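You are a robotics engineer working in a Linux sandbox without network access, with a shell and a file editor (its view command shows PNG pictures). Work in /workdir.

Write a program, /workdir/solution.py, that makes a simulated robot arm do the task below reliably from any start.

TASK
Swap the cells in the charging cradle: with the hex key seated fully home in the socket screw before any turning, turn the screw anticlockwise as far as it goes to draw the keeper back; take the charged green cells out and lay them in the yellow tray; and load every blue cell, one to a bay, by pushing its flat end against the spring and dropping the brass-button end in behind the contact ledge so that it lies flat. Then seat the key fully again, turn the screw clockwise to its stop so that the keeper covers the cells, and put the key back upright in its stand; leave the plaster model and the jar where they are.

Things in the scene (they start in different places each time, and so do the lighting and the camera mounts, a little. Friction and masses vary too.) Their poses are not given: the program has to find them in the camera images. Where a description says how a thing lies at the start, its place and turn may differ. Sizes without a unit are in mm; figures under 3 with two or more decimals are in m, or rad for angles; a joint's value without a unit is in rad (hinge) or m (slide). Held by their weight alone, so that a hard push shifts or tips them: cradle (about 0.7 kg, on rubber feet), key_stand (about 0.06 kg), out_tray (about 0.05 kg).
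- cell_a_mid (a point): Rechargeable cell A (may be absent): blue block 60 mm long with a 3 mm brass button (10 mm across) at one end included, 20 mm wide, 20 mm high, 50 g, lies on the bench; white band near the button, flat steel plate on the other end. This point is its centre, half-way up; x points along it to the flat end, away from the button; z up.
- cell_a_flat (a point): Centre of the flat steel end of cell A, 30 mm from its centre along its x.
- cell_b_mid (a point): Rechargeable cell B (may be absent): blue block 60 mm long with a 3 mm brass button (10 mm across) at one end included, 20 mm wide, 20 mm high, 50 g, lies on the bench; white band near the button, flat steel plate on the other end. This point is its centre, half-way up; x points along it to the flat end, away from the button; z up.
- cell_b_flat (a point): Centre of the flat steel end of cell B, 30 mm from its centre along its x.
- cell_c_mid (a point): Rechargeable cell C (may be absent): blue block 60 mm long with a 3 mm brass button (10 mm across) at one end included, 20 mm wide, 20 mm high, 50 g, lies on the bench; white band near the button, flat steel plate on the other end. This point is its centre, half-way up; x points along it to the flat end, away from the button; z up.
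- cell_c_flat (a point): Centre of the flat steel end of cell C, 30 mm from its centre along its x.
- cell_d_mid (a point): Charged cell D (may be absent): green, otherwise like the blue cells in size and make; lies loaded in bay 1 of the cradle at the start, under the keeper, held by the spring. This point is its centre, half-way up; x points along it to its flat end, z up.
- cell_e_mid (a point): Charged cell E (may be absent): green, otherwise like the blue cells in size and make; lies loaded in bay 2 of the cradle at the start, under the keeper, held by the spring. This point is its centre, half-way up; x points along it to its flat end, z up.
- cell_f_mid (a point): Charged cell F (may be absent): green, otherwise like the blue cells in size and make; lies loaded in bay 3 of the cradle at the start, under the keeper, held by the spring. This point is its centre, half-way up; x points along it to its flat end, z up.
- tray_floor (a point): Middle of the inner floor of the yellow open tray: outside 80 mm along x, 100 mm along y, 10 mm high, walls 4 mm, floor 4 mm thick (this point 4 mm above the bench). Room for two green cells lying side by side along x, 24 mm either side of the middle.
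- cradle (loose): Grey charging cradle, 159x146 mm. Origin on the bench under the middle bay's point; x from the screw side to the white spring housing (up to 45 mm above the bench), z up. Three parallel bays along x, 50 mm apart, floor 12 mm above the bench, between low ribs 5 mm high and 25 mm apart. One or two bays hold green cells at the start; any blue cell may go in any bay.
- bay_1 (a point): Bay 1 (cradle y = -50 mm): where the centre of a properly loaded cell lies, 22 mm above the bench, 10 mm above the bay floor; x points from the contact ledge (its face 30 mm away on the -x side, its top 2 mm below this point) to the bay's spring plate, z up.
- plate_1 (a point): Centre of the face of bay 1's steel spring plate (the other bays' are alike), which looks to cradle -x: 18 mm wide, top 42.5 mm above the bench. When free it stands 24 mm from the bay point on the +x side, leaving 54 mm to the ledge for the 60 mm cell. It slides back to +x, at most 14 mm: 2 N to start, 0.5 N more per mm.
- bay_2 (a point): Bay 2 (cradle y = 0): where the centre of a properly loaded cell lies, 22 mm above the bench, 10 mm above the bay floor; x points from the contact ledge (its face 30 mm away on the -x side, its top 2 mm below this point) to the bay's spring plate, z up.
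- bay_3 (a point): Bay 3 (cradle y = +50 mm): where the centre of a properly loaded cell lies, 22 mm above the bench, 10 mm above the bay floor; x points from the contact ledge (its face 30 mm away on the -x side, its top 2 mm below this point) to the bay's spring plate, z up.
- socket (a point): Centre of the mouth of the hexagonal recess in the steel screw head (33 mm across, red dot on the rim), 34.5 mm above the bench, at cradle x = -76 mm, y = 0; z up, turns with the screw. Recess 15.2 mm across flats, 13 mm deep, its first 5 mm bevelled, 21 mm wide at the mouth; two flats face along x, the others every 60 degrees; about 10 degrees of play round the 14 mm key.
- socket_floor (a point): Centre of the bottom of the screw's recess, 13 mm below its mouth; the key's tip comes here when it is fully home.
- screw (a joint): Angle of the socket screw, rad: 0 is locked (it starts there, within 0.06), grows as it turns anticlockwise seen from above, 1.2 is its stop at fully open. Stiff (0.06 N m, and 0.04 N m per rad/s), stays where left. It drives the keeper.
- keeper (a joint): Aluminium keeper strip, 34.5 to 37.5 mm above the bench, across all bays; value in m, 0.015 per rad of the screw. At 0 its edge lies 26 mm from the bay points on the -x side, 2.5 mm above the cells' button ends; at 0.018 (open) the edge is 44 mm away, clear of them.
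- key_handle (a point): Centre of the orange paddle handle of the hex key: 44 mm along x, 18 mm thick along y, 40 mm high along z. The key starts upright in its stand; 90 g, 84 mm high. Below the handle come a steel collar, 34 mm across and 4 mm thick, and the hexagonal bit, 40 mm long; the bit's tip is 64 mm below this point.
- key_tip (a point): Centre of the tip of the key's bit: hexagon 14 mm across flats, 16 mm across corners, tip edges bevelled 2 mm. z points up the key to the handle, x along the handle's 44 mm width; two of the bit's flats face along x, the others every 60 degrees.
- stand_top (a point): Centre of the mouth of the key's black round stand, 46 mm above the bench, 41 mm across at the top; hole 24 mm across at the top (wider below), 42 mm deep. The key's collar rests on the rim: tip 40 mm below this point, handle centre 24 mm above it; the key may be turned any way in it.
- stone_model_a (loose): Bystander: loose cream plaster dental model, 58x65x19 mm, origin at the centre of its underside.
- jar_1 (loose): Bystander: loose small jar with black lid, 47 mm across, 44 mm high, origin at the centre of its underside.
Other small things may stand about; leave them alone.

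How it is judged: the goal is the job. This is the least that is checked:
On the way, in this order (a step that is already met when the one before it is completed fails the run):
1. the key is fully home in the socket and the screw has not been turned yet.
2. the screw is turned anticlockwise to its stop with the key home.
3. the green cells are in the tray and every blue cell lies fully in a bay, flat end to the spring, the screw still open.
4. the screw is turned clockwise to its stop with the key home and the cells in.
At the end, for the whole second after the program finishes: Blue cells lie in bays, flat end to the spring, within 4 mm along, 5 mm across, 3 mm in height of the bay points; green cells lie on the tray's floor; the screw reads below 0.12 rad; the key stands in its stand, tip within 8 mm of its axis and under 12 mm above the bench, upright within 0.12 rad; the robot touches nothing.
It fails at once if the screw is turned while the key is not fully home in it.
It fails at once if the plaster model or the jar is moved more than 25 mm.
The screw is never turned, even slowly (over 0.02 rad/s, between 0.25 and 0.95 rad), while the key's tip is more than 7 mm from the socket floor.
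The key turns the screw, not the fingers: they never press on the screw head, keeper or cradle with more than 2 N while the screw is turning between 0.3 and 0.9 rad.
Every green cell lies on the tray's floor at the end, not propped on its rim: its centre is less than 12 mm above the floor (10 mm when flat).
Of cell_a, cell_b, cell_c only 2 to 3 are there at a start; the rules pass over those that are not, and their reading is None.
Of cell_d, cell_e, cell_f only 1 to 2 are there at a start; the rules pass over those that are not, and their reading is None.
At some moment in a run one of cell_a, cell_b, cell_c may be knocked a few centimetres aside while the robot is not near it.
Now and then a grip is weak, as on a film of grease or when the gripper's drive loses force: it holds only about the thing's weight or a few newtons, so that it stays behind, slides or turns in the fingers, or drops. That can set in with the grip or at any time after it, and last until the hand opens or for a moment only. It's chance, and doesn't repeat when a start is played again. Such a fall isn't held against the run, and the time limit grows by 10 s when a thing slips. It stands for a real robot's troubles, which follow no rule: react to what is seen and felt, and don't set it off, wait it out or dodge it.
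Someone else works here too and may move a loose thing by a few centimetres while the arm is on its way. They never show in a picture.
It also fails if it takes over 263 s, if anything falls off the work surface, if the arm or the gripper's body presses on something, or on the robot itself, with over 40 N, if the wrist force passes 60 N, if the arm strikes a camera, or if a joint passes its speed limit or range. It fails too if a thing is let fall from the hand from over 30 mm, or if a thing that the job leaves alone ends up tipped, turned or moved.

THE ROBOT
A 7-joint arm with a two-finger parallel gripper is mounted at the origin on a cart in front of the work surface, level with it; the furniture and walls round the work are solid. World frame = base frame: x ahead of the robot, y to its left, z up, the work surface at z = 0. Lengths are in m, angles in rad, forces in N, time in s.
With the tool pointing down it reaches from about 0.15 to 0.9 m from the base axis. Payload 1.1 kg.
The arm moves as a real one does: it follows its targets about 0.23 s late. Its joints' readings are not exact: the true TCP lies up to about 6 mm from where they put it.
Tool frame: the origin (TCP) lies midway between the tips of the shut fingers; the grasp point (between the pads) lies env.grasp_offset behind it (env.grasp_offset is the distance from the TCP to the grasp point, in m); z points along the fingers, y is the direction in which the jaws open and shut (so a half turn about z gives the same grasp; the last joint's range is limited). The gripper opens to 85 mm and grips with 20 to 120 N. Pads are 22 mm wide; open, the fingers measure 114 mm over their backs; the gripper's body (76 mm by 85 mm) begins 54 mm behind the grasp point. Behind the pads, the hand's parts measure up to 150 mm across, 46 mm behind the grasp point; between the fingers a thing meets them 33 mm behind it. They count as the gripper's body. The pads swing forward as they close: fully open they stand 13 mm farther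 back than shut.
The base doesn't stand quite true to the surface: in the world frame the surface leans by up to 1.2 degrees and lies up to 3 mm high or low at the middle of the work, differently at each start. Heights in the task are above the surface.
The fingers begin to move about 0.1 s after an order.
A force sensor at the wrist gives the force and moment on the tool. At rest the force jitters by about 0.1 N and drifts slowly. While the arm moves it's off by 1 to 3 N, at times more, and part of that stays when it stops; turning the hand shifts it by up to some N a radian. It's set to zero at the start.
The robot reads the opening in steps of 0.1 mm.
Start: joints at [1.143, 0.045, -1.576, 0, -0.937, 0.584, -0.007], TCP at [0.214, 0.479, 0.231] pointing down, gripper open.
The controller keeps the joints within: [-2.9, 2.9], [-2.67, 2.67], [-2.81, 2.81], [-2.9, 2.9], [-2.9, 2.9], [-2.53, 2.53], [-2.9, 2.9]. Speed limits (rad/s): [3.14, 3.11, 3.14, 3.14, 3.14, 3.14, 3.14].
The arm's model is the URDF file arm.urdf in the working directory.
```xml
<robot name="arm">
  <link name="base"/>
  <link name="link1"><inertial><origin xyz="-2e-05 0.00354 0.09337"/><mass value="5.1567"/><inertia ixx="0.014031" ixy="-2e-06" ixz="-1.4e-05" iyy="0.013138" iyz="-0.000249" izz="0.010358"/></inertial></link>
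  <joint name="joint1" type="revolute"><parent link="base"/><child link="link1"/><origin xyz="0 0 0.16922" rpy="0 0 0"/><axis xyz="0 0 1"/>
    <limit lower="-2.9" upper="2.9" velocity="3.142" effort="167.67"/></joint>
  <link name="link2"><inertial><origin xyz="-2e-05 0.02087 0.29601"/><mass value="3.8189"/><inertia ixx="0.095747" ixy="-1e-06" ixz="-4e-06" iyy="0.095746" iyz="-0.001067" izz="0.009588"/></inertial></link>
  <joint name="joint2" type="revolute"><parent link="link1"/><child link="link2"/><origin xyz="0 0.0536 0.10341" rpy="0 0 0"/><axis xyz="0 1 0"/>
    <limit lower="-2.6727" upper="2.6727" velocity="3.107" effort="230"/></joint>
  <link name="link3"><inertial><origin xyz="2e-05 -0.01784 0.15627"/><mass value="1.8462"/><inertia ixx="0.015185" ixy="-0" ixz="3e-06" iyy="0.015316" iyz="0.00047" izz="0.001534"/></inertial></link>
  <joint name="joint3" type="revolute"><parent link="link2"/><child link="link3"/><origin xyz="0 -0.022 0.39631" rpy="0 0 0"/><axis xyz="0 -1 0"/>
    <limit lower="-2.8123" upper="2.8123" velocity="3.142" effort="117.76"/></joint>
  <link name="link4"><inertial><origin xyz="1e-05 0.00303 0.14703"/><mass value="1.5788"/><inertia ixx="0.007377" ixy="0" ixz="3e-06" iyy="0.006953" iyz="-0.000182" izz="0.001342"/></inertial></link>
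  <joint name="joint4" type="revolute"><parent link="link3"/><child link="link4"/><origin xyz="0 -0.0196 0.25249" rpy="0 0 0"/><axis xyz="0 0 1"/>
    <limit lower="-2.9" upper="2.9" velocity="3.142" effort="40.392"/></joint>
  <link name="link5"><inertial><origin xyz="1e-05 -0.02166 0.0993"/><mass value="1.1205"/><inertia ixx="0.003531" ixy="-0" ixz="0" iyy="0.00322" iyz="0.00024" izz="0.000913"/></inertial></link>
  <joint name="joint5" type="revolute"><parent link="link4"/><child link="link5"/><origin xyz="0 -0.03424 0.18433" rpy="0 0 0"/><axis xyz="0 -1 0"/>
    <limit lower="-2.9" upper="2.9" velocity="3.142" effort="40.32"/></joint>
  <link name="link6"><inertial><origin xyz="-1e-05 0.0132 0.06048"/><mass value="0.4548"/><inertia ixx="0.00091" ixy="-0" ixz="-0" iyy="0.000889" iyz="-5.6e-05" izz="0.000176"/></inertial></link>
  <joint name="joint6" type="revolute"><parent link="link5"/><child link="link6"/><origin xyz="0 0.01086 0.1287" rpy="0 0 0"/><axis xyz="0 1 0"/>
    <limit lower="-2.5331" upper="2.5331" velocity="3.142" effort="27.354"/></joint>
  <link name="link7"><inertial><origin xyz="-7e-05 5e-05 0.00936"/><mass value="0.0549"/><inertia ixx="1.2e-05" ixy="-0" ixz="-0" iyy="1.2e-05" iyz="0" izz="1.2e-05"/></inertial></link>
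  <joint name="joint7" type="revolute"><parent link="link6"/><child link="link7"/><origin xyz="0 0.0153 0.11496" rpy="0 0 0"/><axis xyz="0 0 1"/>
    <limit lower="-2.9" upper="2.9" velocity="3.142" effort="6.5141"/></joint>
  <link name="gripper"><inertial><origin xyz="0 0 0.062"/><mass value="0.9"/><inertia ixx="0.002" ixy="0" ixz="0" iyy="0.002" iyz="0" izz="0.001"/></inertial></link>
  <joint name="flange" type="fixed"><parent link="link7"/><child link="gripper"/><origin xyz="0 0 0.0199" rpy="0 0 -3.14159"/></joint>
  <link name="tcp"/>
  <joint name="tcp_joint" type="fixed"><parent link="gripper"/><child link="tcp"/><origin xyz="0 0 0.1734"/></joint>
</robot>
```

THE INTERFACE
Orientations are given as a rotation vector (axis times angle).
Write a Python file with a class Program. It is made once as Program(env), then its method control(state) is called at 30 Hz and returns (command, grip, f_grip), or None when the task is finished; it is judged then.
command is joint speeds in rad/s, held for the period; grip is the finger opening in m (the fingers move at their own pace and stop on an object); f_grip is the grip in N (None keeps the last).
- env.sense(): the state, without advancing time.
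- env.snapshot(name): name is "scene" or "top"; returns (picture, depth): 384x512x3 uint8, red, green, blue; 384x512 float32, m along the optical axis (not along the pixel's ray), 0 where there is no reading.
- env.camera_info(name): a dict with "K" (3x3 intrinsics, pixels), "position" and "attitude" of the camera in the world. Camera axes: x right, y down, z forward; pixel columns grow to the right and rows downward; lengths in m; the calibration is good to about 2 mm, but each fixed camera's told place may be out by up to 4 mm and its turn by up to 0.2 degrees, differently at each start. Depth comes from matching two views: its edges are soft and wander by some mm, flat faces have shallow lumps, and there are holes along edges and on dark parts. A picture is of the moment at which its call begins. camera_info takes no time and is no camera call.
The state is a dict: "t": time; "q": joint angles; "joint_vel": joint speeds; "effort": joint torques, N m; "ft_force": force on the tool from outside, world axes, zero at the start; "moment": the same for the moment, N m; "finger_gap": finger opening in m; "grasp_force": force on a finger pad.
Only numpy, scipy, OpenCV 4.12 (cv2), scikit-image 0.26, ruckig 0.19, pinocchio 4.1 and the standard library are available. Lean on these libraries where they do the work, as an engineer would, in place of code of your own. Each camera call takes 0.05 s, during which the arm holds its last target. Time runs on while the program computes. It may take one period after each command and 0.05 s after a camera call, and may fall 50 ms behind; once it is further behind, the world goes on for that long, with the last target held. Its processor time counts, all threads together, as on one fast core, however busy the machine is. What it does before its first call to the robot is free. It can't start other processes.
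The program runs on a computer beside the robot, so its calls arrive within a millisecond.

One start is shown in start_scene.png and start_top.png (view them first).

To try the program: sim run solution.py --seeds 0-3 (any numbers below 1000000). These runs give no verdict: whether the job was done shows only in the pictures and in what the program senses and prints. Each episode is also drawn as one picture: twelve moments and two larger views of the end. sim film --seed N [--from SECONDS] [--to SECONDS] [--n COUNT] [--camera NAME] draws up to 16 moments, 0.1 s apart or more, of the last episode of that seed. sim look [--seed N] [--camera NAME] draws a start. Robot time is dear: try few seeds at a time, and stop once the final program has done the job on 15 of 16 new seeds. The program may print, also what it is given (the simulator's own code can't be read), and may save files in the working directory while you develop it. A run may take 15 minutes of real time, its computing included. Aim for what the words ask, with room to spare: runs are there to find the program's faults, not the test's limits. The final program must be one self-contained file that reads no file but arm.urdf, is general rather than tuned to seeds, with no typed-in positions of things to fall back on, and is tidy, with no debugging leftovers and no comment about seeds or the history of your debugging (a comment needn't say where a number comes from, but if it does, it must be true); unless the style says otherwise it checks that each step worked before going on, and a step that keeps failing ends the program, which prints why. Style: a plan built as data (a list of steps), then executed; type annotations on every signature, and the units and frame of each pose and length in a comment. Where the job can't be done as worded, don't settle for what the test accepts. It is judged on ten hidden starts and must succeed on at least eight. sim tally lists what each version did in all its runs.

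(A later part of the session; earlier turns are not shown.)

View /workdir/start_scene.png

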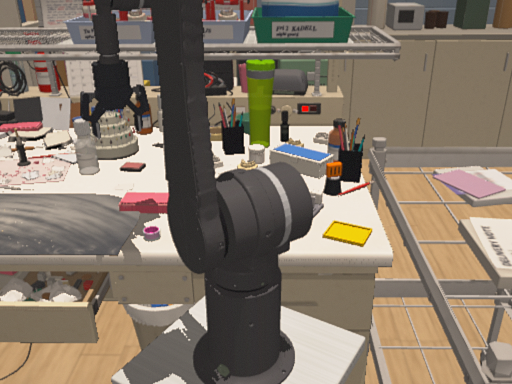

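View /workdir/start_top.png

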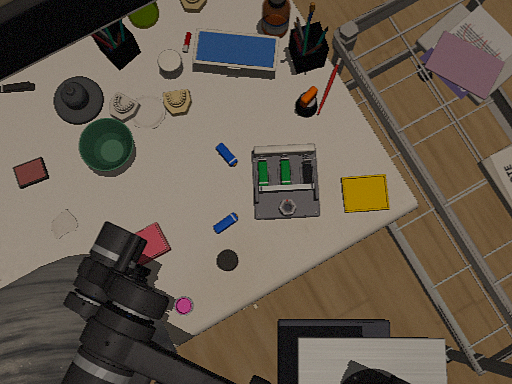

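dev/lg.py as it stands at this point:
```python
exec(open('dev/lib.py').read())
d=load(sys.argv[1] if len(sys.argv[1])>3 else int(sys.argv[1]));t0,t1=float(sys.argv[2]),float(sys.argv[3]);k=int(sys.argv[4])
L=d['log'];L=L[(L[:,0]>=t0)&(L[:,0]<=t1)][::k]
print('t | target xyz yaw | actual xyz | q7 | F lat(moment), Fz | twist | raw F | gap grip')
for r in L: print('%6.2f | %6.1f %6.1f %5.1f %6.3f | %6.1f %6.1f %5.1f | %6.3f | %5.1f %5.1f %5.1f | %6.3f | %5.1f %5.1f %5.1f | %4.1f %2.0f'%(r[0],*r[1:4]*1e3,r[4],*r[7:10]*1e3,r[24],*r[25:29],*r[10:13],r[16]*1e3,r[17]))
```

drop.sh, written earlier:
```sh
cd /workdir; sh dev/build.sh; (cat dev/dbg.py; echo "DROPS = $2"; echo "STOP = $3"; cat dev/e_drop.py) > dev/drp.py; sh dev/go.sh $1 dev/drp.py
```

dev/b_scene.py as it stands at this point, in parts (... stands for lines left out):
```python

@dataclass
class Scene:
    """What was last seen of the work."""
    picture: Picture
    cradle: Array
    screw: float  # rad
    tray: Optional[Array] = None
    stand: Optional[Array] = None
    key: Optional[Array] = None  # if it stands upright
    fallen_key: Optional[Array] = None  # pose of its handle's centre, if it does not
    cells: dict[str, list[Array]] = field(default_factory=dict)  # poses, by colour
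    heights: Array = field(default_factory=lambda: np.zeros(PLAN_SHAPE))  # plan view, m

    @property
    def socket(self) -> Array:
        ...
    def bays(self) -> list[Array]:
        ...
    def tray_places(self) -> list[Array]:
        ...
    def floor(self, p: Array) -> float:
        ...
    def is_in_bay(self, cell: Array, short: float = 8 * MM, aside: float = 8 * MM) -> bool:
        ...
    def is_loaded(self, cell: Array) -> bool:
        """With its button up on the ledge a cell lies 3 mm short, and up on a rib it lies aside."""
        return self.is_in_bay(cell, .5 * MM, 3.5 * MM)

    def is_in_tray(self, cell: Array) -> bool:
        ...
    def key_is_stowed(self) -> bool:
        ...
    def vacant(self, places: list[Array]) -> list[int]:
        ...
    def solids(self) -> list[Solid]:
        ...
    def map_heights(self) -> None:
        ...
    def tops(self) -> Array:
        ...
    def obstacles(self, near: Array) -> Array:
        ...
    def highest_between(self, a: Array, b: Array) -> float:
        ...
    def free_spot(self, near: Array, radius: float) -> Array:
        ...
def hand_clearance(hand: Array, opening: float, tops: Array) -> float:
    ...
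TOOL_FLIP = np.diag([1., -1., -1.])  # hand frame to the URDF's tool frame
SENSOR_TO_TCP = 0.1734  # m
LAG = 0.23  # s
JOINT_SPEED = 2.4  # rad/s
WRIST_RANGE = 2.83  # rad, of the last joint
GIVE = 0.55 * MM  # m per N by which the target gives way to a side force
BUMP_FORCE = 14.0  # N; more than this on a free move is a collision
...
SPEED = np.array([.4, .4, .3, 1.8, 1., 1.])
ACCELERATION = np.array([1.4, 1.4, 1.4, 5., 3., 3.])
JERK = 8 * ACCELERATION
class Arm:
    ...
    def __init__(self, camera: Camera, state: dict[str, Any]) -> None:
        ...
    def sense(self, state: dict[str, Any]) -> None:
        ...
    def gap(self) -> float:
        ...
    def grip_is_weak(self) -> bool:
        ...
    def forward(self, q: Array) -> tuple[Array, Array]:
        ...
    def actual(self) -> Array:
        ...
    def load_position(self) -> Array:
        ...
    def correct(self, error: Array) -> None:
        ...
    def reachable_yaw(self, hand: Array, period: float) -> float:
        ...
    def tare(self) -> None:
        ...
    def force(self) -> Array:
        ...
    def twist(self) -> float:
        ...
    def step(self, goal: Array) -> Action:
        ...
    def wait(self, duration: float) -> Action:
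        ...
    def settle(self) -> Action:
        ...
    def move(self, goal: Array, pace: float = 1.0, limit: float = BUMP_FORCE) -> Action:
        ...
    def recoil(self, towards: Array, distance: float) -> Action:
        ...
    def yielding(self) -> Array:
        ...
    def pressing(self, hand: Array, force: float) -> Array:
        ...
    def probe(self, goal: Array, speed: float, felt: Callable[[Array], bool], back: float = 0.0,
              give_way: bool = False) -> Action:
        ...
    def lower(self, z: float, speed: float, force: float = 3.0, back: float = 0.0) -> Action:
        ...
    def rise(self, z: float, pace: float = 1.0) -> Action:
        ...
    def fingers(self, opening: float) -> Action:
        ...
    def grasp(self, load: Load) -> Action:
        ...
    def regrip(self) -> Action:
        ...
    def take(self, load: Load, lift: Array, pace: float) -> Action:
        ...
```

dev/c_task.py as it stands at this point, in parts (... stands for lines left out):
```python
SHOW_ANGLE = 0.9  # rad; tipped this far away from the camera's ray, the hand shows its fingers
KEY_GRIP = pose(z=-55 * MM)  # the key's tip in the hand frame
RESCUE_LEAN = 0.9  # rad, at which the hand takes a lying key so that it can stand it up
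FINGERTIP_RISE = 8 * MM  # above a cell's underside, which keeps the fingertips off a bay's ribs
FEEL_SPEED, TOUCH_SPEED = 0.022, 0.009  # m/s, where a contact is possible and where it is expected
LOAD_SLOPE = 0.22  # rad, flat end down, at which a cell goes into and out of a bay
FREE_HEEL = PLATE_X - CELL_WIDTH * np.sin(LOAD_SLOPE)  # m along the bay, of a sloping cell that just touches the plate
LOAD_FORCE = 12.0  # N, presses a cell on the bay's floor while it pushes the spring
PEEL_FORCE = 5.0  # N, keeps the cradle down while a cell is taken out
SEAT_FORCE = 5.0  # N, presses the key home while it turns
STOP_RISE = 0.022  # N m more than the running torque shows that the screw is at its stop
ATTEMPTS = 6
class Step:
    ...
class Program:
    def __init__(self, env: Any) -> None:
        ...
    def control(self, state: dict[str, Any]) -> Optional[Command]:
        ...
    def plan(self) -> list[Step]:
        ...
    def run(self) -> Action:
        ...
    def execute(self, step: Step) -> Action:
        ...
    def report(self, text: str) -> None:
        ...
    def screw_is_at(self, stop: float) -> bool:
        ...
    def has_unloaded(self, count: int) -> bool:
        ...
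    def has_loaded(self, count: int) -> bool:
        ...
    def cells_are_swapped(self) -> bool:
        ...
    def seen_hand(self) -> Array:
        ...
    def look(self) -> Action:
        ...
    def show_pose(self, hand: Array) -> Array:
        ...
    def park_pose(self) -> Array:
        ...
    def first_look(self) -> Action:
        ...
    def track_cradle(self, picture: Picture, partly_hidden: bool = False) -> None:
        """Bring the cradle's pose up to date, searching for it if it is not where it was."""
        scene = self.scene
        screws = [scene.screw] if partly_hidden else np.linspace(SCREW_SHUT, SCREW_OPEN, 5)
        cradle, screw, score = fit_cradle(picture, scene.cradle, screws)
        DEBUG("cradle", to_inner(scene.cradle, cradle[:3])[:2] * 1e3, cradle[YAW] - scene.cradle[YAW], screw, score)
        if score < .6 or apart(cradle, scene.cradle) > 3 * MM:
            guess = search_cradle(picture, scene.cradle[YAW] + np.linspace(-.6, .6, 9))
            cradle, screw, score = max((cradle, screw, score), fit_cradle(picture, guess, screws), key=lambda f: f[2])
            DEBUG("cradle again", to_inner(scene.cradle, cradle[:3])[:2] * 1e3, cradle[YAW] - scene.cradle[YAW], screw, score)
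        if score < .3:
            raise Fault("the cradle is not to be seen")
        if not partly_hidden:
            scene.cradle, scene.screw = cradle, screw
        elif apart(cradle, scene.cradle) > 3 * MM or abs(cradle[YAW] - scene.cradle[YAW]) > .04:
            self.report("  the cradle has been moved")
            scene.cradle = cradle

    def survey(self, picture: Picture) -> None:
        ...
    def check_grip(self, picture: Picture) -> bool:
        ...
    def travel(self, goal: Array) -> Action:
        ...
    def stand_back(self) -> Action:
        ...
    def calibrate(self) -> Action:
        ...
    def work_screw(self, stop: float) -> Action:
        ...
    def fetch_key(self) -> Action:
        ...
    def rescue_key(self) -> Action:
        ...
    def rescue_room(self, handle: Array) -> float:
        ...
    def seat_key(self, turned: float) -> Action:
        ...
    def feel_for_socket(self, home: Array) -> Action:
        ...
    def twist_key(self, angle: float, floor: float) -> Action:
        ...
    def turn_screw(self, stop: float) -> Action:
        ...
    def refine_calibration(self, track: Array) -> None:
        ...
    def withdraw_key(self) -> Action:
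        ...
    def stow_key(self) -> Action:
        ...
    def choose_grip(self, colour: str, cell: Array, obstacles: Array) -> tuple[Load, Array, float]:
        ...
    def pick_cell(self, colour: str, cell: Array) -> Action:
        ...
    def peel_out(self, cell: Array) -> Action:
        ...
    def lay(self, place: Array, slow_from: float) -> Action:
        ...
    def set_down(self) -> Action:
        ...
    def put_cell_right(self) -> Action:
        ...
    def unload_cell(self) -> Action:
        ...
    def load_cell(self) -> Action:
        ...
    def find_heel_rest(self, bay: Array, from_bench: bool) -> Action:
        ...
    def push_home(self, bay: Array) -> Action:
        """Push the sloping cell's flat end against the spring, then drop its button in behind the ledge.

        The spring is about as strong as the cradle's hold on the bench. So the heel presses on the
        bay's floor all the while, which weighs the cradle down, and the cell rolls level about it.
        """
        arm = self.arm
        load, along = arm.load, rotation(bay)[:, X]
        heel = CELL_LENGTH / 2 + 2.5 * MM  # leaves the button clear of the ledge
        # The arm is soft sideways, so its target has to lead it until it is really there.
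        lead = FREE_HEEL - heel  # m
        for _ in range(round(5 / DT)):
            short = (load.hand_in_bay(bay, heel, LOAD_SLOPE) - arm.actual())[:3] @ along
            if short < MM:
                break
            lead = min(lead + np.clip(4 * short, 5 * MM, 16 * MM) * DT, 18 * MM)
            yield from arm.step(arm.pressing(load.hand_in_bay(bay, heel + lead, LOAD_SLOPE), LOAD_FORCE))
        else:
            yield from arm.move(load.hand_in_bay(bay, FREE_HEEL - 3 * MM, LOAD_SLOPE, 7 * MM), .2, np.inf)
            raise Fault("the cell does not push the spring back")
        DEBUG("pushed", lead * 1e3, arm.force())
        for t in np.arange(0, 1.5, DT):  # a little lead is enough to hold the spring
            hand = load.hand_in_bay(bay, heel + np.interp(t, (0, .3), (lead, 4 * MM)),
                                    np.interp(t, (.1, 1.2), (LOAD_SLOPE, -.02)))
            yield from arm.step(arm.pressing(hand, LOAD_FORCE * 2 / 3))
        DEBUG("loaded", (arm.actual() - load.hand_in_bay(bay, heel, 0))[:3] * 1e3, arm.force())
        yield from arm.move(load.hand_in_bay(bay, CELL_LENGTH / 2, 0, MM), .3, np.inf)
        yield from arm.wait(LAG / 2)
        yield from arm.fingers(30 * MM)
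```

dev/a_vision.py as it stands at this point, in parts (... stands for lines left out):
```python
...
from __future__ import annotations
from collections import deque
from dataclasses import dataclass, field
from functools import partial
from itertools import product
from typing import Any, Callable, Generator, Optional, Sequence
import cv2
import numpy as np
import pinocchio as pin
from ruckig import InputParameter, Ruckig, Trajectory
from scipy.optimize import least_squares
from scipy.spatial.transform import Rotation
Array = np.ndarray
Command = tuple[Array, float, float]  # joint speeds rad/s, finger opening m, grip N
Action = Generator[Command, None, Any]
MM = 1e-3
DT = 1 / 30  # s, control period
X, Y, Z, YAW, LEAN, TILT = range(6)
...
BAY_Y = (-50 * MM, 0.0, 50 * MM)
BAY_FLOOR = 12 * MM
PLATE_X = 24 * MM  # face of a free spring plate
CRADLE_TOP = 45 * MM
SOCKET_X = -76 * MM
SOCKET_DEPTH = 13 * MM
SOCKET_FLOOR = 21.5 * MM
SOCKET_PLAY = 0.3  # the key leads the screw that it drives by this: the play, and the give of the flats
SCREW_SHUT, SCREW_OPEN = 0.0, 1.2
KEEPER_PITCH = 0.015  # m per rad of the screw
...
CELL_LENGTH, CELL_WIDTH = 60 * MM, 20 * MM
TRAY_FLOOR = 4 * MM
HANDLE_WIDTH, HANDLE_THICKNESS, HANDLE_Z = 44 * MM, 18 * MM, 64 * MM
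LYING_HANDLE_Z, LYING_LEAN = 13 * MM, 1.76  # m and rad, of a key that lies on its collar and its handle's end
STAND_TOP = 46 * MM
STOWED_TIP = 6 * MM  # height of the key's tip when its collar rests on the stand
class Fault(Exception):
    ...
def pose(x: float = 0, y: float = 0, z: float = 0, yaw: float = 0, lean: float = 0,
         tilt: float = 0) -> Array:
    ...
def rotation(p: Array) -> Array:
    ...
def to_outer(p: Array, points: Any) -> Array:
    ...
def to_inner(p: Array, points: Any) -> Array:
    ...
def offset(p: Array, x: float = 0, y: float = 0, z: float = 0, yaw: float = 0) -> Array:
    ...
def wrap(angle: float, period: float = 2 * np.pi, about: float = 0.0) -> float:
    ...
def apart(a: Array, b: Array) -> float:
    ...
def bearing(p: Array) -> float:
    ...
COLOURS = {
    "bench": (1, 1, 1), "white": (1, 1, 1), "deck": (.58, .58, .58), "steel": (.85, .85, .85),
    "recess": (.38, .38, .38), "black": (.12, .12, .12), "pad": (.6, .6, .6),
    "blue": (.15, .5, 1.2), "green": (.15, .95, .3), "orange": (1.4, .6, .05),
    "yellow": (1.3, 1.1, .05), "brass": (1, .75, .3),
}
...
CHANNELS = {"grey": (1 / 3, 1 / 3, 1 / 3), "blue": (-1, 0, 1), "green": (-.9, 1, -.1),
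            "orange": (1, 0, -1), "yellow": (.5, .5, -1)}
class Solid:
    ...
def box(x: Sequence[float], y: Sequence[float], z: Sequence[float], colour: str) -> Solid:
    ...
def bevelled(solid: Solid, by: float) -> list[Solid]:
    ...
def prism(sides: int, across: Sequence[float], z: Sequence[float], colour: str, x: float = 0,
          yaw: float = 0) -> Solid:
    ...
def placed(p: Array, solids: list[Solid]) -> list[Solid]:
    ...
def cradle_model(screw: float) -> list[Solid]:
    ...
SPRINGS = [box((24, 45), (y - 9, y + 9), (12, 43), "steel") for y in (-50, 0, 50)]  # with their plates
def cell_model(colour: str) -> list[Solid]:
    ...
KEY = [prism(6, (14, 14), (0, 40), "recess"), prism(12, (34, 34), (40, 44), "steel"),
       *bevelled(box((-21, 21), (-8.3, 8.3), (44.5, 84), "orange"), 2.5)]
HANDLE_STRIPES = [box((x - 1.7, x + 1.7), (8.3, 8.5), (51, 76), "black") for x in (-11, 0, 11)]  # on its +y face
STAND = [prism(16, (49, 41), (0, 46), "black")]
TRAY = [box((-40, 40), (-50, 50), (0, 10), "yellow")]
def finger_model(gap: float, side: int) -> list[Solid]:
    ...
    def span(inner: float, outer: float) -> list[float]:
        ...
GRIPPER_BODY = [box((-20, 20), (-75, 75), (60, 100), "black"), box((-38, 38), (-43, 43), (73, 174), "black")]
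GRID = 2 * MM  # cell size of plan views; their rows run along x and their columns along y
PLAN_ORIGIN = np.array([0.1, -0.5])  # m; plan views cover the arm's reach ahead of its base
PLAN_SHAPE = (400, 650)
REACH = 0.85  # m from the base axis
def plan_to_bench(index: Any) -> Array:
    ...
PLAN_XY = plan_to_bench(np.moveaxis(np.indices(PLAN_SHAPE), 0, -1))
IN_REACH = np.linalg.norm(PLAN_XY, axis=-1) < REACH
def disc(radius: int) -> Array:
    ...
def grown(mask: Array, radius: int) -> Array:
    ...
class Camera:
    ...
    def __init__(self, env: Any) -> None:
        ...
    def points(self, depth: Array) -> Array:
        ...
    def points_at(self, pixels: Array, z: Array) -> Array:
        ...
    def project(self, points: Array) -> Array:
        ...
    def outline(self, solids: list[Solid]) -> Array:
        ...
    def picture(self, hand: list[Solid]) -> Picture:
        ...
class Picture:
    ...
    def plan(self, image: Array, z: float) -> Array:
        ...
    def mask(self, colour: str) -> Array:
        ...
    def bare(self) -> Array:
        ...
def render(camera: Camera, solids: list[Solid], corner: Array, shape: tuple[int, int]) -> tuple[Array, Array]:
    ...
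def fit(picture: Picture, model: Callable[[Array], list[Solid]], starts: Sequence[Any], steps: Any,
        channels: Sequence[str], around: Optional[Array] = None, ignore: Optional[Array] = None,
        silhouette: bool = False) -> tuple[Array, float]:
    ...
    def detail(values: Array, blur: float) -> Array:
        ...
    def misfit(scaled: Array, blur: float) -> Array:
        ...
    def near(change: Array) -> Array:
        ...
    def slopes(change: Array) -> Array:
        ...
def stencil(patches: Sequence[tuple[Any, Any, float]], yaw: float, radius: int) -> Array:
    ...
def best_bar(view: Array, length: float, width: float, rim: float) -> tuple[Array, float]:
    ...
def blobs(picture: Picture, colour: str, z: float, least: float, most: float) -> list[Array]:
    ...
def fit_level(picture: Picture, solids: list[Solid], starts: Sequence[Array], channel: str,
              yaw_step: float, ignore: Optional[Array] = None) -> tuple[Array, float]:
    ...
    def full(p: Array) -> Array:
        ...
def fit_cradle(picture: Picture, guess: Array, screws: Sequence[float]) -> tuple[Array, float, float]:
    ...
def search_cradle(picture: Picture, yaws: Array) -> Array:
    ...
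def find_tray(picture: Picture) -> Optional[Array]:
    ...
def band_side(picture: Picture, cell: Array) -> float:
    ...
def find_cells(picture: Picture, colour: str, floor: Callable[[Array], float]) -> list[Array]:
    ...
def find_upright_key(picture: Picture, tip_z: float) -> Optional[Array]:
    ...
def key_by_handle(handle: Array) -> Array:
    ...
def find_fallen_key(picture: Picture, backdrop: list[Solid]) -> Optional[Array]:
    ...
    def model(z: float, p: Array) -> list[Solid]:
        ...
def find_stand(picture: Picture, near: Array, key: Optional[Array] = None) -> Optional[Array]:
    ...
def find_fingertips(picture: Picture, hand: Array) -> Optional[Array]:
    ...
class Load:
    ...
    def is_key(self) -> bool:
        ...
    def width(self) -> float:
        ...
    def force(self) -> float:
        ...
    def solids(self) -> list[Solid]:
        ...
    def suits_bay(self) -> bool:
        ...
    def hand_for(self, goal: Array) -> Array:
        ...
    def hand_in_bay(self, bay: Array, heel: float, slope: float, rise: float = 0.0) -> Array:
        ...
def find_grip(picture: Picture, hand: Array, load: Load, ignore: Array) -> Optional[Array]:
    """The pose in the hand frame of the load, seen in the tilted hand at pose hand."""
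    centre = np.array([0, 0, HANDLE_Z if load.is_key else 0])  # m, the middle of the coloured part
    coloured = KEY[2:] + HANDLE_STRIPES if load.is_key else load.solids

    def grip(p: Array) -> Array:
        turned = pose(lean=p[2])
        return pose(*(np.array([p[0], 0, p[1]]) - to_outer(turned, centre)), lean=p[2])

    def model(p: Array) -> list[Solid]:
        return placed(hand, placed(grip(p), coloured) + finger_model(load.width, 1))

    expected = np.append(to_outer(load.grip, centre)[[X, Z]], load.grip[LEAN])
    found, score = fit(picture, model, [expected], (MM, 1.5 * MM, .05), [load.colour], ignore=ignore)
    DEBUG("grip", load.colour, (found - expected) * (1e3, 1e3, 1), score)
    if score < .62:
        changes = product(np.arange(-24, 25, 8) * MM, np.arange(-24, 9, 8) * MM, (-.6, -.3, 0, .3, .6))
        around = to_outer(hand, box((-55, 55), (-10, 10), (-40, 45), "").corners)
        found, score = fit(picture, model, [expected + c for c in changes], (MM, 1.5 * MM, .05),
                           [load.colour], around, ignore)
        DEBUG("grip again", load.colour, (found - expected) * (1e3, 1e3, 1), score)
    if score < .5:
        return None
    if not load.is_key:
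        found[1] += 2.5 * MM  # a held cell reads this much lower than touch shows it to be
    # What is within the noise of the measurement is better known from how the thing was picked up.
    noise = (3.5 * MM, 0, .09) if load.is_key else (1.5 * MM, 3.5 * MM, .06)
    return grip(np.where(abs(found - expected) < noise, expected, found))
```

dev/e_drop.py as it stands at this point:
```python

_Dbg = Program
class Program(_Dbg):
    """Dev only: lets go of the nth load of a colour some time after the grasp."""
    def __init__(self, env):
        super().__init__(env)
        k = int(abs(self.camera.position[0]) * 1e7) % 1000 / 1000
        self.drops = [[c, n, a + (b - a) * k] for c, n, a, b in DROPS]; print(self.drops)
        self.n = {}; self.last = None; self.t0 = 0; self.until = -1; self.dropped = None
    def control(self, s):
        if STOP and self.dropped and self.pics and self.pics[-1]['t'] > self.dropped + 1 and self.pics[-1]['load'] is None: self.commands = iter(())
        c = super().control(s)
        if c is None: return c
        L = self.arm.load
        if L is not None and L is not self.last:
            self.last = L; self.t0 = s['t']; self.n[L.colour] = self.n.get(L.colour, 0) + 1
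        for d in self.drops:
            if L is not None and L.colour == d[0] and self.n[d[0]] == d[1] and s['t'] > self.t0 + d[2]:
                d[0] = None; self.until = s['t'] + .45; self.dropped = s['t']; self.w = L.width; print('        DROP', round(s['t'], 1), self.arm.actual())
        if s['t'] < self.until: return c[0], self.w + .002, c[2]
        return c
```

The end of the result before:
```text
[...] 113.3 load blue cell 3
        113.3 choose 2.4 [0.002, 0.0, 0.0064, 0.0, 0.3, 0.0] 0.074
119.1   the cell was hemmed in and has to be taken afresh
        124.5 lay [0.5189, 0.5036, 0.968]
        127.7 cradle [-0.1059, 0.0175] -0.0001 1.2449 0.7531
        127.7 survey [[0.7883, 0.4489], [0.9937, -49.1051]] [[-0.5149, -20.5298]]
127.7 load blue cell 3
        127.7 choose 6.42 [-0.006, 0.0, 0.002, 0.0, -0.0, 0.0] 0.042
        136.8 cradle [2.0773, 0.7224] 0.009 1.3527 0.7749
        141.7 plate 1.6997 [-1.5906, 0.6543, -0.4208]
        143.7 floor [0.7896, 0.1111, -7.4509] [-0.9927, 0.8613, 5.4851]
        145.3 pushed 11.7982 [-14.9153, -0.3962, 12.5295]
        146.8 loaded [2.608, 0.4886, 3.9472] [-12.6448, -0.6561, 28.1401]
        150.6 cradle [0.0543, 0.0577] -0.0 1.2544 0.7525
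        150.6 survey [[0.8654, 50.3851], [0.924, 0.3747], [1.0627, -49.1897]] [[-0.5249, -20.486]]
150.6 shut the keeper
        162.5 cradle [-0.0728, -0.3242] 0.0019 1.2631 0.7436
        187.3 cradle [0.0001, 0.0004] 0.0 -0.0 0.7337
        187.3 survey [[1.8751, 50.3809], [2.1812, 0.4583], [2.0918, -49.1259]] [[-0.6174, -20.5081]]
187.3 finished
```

```bash
cd /workdir && grep -E "grip blue" dev/runs/*1350.txt; python dev/lg.py 1350 141.6 143.9 4; python - <<'E'
exec(open('dev/ed.py').read())
edit('dev/b_scene.py',[
("    tray: Optional[Array] = None\n","    cradle_slid: bool = False  # since the survey before\n    tray: Optional[Array] = None\n"),
('''        """With its button up on the ledge a cell lies 3 mm short, and up on a rib it lies aside."""
        return self.is_in_bay(cell, .5 * MM, 3.5 * MM)
''','''        """A cell that is up on a rib lies aside, and one whose button is perched on the ledge lies short.

        Perching is to be feared if the cradle slid away from the push, so the limit is then stricter.
        """
        return self.is_in_bay(cell, 0 if self.cradle_slid else .9 * MM, 3.5 * MM)
'''),
])
edit('dev/c_task.py',[
("""        if not partly_hidden:
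            scene.cradle, scene.screw = cradle, screw
""","""        if not partly_hidden:
            scene.cradle, scene.screw, scene.cradle_slid = cradle, screw, apart(cradle, scene.cradle) > 2.5 * MM
"""),
("        # The arm is soft sideways","        force = LOAD_FORCE * (1.5 if self.scene.cradle_slid else 1)\n        # The arm is soft sideways"),
("heel + lead, LOAD_SLOPE), LOAD_FORCE))","heel + lead, LOAD_SLOPE), force))"),
])
edit('dev/a_vision.py',[
("""        found, score = fit(picture, model, [expected + c for c in changes], (MM, 1.5 * MM, .05),
                           [load.colour], around, ignore)
        DEBUG("grip again", load.colour, (found - expected) * (1e3, 1e3, 1), score)
""","""        other, other_score = fit(picture, model, [expected + c for c in changes], steps, [load.colour], around, ignore)
        DEBUG("grip again", load.colour, (other - expected) * (1e3, 1e3, 1), other_score)
        if other_score > score or (abs(other - found) > 3 * steps).any():
            found, score = other, other_score
"""),
("    found, score = fit(picture, model, [expected], (MM, 1.5 * MM, .05), [load.colour], ignore=ignore)","    steps = np.array([MM, 1.5 * MM, .05])\n    found, score = fit(picture, model, [expected], steps, [load.colour], ignore=ignore)"),
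])
edit('dev/e_drop.py',[("self.until = s['t'] + .45","self.until = s['t'] + HOLD"),("        if STOP and","        if STOP == 2 and self.scene_ok(): self.commands = iter(())\n        if STOP == 1 and"),("    def control","    def scene_ok(self): return any('lay green' in l for l in _P['lines'][-3:])\n    def control")])
E
sed -i 's/echo "STOP = $3"/echo "STOP = $3"; echo "HOLD = ${4:-.45}"/' dev/drop.sh
sh dev/drop.sh 16-21 "[('orange',1,5.5,19)]" 2 1.6 | grep -v drawn; grep -hE "weak|peck|stop|stow|fallen|grip or|^[0-9]" dev/runs/*.txt | cut -c1-150
```

```text
        79.4 grip blue [-0.1921, -1.9957, -0.0119] 0.7788
        100.2 grip blue [-1.651, -1.4603, -0.0242] 0.7963
        136.8 grip blue [-1.0304, -1.9071, -0.0117] 0.8076
t | target xyz yaw | actual xyz | q7 | F lat(moment), Fz | twist | raw F | gap grip
141.62 |  499.0  258.5  33.1  0.146 |  499.2  259.1  33.2 |  0.263 |  -1.6   0.5  -0.1 | -0.027 |  -1.8   0.7  -1.1 | 19.1 28
141.76 |  499.0  258.5  31.9  0.146 |  499.3  259.1  33.2 |  0.263 |  -2.1   0.8  -0.0 | -0.031 |  -2.2   0.7  -1.0 | 19.1 27
141.89 |  499.0  258.5  30.7  0.146 |  499.4  258.9  33.2 |  0.263 |  -2.2   1.0   0.3 | -0.042 |  -2.3   0.7  -0.7 | 19.1 27
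142.03 |  499.0  258.5  29.5  0.146 |  499.6  258.8  33.2 |  0.263 |  -1.7   0.2   0.4 | -0.007 |  -1.9  -0.2  -0.6 | 19.1 27
142.16 |  499.0  258.5  28.3  0.146 |  500.4  258.9  32.6 |  0.263 |  -0.7  -0.2   0.4 | -0.003 |  -1.2  -0.5  -0.6 | 19.1 27
142.29 |  499.0  258.5  27.1  0.146 |  500.9  259.1  31.3 |  0.263 |  -0.8  -0.2   0.8 |  0.003 |  -1.0   0.3  -0.1 | 19.1 27
142.43 |  499.0  258.5  25.9  0.146 |  501.0  259.1  29.7 |  0.263 |  -0.1  -0.0   0.5 |  0.002 |  -0.3  -0.1  -0.5 | 19.1 27
142.56 |  499.0  258.5  24.7  0.146 |  500.4  258.9  28.0 |  0.262 |  -0.0   0.1   0.0 |  0.017 |  -0.4   0.4  -0.9 | 19.1 27
142.69 |  499.0  258.5  23.5  0.146 |  500.1  258.7  26.5 |  0.262 |  -0.0  -0.0  -0.1 |  0.001 |   0.1   0.1  -1.1 | 19.1 27
142.82 |  499.0  258.5  22.3  0.146 |  499.9  258.6  25.4 |  0.262 |  -0.9   0.1   3.5 | -0.016 |  -0.5   0.7   2.6 | 19.1 27
142.96 |  499.0  258.5  21.1  0.146 |  500.1  258.7  24.5 |  0.262 |  -0.7  -0.6   3.3 |  0.011 |  -0.2  -0.6   2.3 | 19.1 28
143.09 |  499.0  258.5  19.9  0.146 |  500.2  258.7  23.1 |  0.262 |  -0.3  -0.5   4.0 |  0.016 |   0.0  -0.2   3.0 | 19.1 30
143.22 |  499.0  258.5  18.7  0.146 |  500.1  258.7  21.8 |  0.262 |  -0.4  -0.0   3.9 |  0.003 |   0.4   0.2   2.9 | 19.1 31
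143.36 |  499.0  258.5  17.6  0.146 |  500.0  258.7  20.5 |  0.262 |  -0.4   0.3   4.0 | -0.023 |   0.3   0.7   3.0 | 19.3 29
143.49 |  499.0  258.5  16.4  0.146 |  499.9  258.6  19.2 |  0.261 |  -0.6   0.8   3.1 | -0.019 |   0.2   1.0   2.2 | 19.3 28
143.62 |  499.0  258.5  21.2  0.146 |  499.8  258.6  18.4 |  0.261 |  -1.7   0.7   9.1 | -0.038 |  -0.2   0.8   8.2 | 19.4 28
143.76 |  500.6  258.7  18.1  0.146 |  499.8  258.6  18.4 |  0.261 |  -1.7   0.6   8.8 | -0.043 |  -0.3   0.8   7.8 | 19.4 28
143.89 |  502.7  259.0  17.9  0.146 |  499.8  258.6  18.4 |  0.261 |  -1.9   0.6   9.4 | -0.032 |  -0.2   0.9   8.4 | 19.4 28
seed 16: ran (92.57 s, 3.55 s of it while the program computed)
  peaks (forces smoothed over 0.04 s; joint_speed as a share of its limit): {'wrist_N': 16.0, 'joint_speed': 0.43}; upsets: ['out_tray was moved 20 mm at 4.4 s']
  printed:
    dev/runs/1799227557327
    [['orange', 1, 10.684000000000001]]
       1.5 s  match the arm to the camera
      13.8 s  open the keeper
            DROP 32.4 [0.448 0.189 0.079 0.322 0.    0.   ]
      32.5 s    the key is loose in the fingers; gripping again
      33.1 s    the key is loose in the fingers; gripping again
      33.6 s    the key is loose in the fingers; gripping again
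      53.4 s  open the keeper
      90.6 s  lay green cell 1 in the tray
seed 17: ran (93.32 s, 4.88 s of it while the program computed)
  peaks (forces smoothed over 0.04 s; joint_speed as a share of its limit): {'wrist_N': 20.37, 'joint_speed': 0.59}; upsets: ['cell_b knocked at 38.8 s']
  printed:
    dev/runs/1799227556487
    [['orange', 1, 18.5275]]
       1.5 s  match the arm to the camera
      12.9 s  open the keeper
            DROP 39.1 [ 0.602  0.038  0.131 -0.001  0.     0.713]
      41.0 s    the load slipped out of the fingers
      43.8 s  open the keeper
      50.6 s    the fingers shut to 0 mm on a thing 18 mm wide
      53.3 s  open the keeper
      60.1 s    the fingers shut to 0 mm on a thing 18 mm wide
      62.8 s  open the keeper
      69.5 s    the fingers shut to 0 mm on a thing 18 mm wide
      72.2 s  open the keeper
      79.1 s    the fingers shut to 0 mm on a thing 18 mm wide
      81.7 s  open the keeper
      88.6 s    the fingers shut to 0 mm on a thing 18 mm wide
      91.2 s  stopped: could not open the keeper in 6 attempts; last: the fingers shut to 0 mm on a thing 18 mm wide
seed 18: ran (51.58 s, 2.23 s of it while the program computed)
  peaks (forces smoothed over 0.04 s; joint_speed as a share of its limit): {'wrist_N': 16.62, 'joint_speed': 0.48}; upsets: ['cell_b knocked at 12.3 s', 'out_tray was moved 35 mm at 15.7 s']
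  printed:
    dev/runs/1799227556278
    [['orange', 1, 14.356]]
       1.6 s  match the arm to the camera
      13.6 s  open the keeper
            DROP 35.7 [0.411 0.235 0.078 1.133 0.    0.   ]
      49.7 s  lay green cell 1 in the tray
seed 19: ran (84.66 s, 3.61 s of it while the program computed)
  peaks (forces smoothed over 0.04 s; joint_speed as a share of its limit): {'wrist_N': 18.48, 'joint_speed': 0.51}; upsets: ['cell_c knocked at 11.9 s']
  printed:
    dev/runs/1799227556415
    [['orange', 1, 9.442]]
       1.6 s  match the arm to the camera
      13.6 s  open the keeper
            DROP 30.1 [0.42  0.259 0.079 0.041 0.    0.   ]
      30.2 s    the key is loose in the fingers; gripping again
      30.8 s    the key is loose in the fingers; gripping again
      31.4 s    the key is loose in the fingers; gripping again
      50.2 s  open the keeper
      82.6 s  lay green cell 1 in the tray
seed 20: ran (78.98 s, 3.73 s of it while the program computed)
  peaks (forces smoothed over 0.04 s; joint_speed as a share of its limit): {'wrist_N': 14.91, 'joint_speed': 0.72}; upsets: ['out_tray was moved 26 mm at 4.4 s']
  printed:
    dev/runs/1799227624308
    [['orange', 1, 14.7475]]
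       1.5 s  match the arm to the camera
      14.0 s  open the keeper
            DROP 36.1 [0.408 0.192 0.081 1.484 0.    0.   ]
      36.3 s    the key is loose in the fingers; gripping again
      36.9 s    the key is loose in the fingers; gripping again
      37.4 s    the key is loose in the fingers; gripping again
      41.1 s    the load slipped out of the fingers
      43.0 s  open the keeper
      52.7 s    the cradle has been moved
      77.0 s  lay green cell 1 in the tray
seed 21: ran (99.52 s, 5.38 s of it while the program computed)
  peaks (forces smoothed over 0.04 s; joint_speed as a share of its limit): {'wrist_N': 13.83, 'joint_speed': 0.73}; upsets: ['cell_a knocked at 39.1 s']
  printed:
    dev/runs/1799227666300
    [['orange', 1, 17.866]]
       1.6 s  match the arm to the camera
      14.2 s  open the keeper
            DROP 39.6 [ 0.565 -0.01   0.133 -0.     0.     0.695]
      41.5 s    the load slipped out of the fingers
      44.2 s  open the keeper
      51.9 s    the fingers shut to 0 mm on a thing 18 mm wide
      54.8 s  open the keeper
      62.6 s    the fingers shut to 0 mm on a thing 18 mm wide
      65.3 s  open the keeper
      73.1 s    the fingers shut to 0 mm on a thing 18 mm wide
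      75.9 s  open the keeper
      83.7 s    the fingers shut to 0 mm on a thing 18 mm wide
      86.8 s  open the keeper
      94.6 s    the fingers shut to 0 mm on a thing 18 mm wide
      97.3 s  stopped: could not open the keeper in 6 attempts; last: the fingers shut to 0 mm on a thing 18 mm wide
6 run
1.6 match the arm to the camera
13.6 open the keeper
        25.4 grip orange [-1.7825, 0.6281, -0.0209] 0.8045
        30.6 peck [1.3149, 0.4106, 1.0597] [-0.48, -2.8084, 8.4071]
        34.8 stop 0.006 0.0454 0.0809 [1.7355, -0.494, 1.0722]
        39.5 grip orange [-0.4638, -21.3155, -0.0407] 0.7495
        45.5 stow [0.532, 0.1064, -2.4825]
49.7 lay green cell 1 in the tray
1.6 match the arm to the camera
13.6 open the keeper
        24.1 grip orange [-1.0263, 0.5789, -0.0182] 0.8212
        29.3 peck [0.8721, 0.628, 1.796] [-1.1561, -1.2228, 8.8571]
30.2   the key is loose in the fingers; gripping again
30.8   the key is loose in the fingers; gripping again
31.4   the key is loose in the fingers; gripping again
        35.9 stop -0.0918 0.0737 0.1055 [1.0215, -0.0407, 3.2816]
        40.7 grip orange [-1.2494, -1.9492, -0.0339] 0.8345
        46.5 stow [0.6159, 0.1129, -0.2374]
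50.2 open the keeper
        61.1 grip orange [-1.5131, 0.6296, 0.0018] 0.7849
        66.3 peck [-0.3876, 0.1235, 1.967] [-2.1086, -1.6162, 7.1805]
        68.5 stop 0.0027 0.0624 0.0886 [-0.4756, -0.0084, 1.9219]
        73.2 grip orange [-1.8951, -0.1512, -0.04] 0.8093
        78.9 stow [0.6093, 0.1104, 0.2771]
82.6 lay green cell 1 in the tray
1.5 match the arm to the camera
12.9 open the keeper
        23.9 grip orange [-0.1403, -1.7817, -0.0083] 0.8545
        29.4 peck [0.6909, 0.1776, -1.1759] [-1.1444, -1.0365, 8.036]
        33.6 stop 0.0059 0.0862 0.1089 [0.6654, -0.5697, -1.1673]
        38.9 grip orange [-0.6178, 1.2435, -0.0092] 0.726
41.0   the load slipped out of the fingers
43.8 open the keeper
50.6   the fingers shut to 0 mm on a thing 18 mm wide
53.3 open the keeper
60.1   the fingers shut to 0 mm on a thing 18 mm wide
62.8 open the keeper
69.5   the fingers shut to 0 mm on a thing 18 mm wide
72.2 open the keeper
79.1   the fingers shut to 0 mm on a thing 18 mm wide
81.7 open the keeper
88.6   the fingers shut to 0 mm on a thing 18 mm wide
91.2 stopped: could not open the keeper in 6 attempts; last: the fingers shut to 0 mm on a thing 18 mm wide
1.5 match the arm to the camera
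13.8 open the keeper
        25.8 grip orange [0.2215, -2.1549, 0.0039] 0.8577
        31.2 peck [0.529, 0.2809, -0.9413] [-1.2153, -1.2067, 7.8776]
32.5   the key is loose in the fingers; gripping again
33.1   the key is loose in the fingers; gripping again
33.6   the key is loose in the fingers; gripping again
        37.7 stop -0.0797 0.0561 0.0843 [1.9126, -2.6019, -0.0052]
        43.2 grip orange [-0.0041, -0.3302, -0.0078] 0.7491
        49.1 stow [0.5429, 0.4531, -1.6975]
53.4 open the keeper
        65.6 grip orange [-1.9066, -1.8972, -0.0224] 0.8159
        70.3 peck [0.0469, 0.0352, 5.7189] [-2.2026, -1.1286, 5.5342]
        71.1 peck [-0.1701, -0.0559, 5.2166] [-1.906, -0.6998, 7.4735]
        72.9 peck [-1.2789, -0.5217, -0.6308] [-1.2686, -0.9855, 9.7724]
        75.0 stop 0.0119 0.0636 0.0869 [-1.2173, -0.5224, -0.5987]
        80.4 grip orange [-2.4762, 0.0107, -0.0366] 0.678
        86.3 stow [0.5114, 0.444, -2.0593]
90.6 lay green cell 1 in the tray
1.5 match the arm to the camera
14.0 open the keeper
        25.4 grip orange [-0.47, -4.0806, -0.0142] 0.8972
        30.5 peck [1.2341, 0.5205, 4.8212] [0.552, -1.3435, 5.2604]
        32.3 peck [2.3438, -0.2884, -1.0495] [-1.0058, -0.3394, 5.3358]
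36.3   the key is loose in the fingers; gripping again
36.9   the key is loose in the fingers; gripping again
37.4   the key is loose in the fingers; gripping again
        38.4 stop -0.0435 0.0995 0.1284 [0.6773, 0.6575, -0.1137]
41.1   the load slipped out of the fingers
43.0 open the keeper
        52.7 grip orange [0.4263, -0.8139, 0.0001] 0.8681
52.7   the cradle has been moved
        57.8 peck [-0.1173, 0.2436, 5.6689] [-3.2383, 0.5441, 6.3365]
        58.5 peck [-0.4659, 0.3015, 5.0848] [-2.4858, -0.1628, 7.043]
        60.3 peck [-1.9227, 0.6291, -0.944] [-0.2099, -3.042, 7.4371]
        62.4 stop 0.0273 0.0883 0.111 [-1.6094, 0.2949, -0.9426]
        67.1 grip orange [0.6131, -0.0305, -0.0396] 0.7659
        73.1 stow [0.6224, 0.0888, -2.4964]
77.0 lay green cell 1 in the tray
1.6 match the arm to the camera
14.2 open the keeper
        25.2 grip orange [-2.1077, 3.1416, -0.0139] 0.8051
        30.2 peck [0.5942, 0.2667, 3.5205] [-0.8243, -0.7467, 6.255]
        34.4 stop -0.0063 0.0806 0.1052 [1.0505, 0.3218, 3.4923]
        39.7 grip orange [-2.6234, -0.1764, -0.0111] 0.6444
41.5   the load slipped out of the fingers
44.2 open the keeper
51.9   the fingers shut to 0 mm on a thing 18 mm wide
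54.8 open the keeper
62.6   the fingers shut to 0 mm on a thing 18 mm wide
65.3 open the keeper
73.1   the fingers shut to 0 mm on a thing 18 mm wide
75.9 open the keeper
83.7   the fingers shut to 0 mm on a thing 18 mm wide
86.8 open the keeper
94.6   the fingers shut to 0 mm on a thing 18 mm wide
97.3 stopped: could not open the keeper in 6 attempts; last: the fingers shut to 0 mm on a thing 18 mm wide
```

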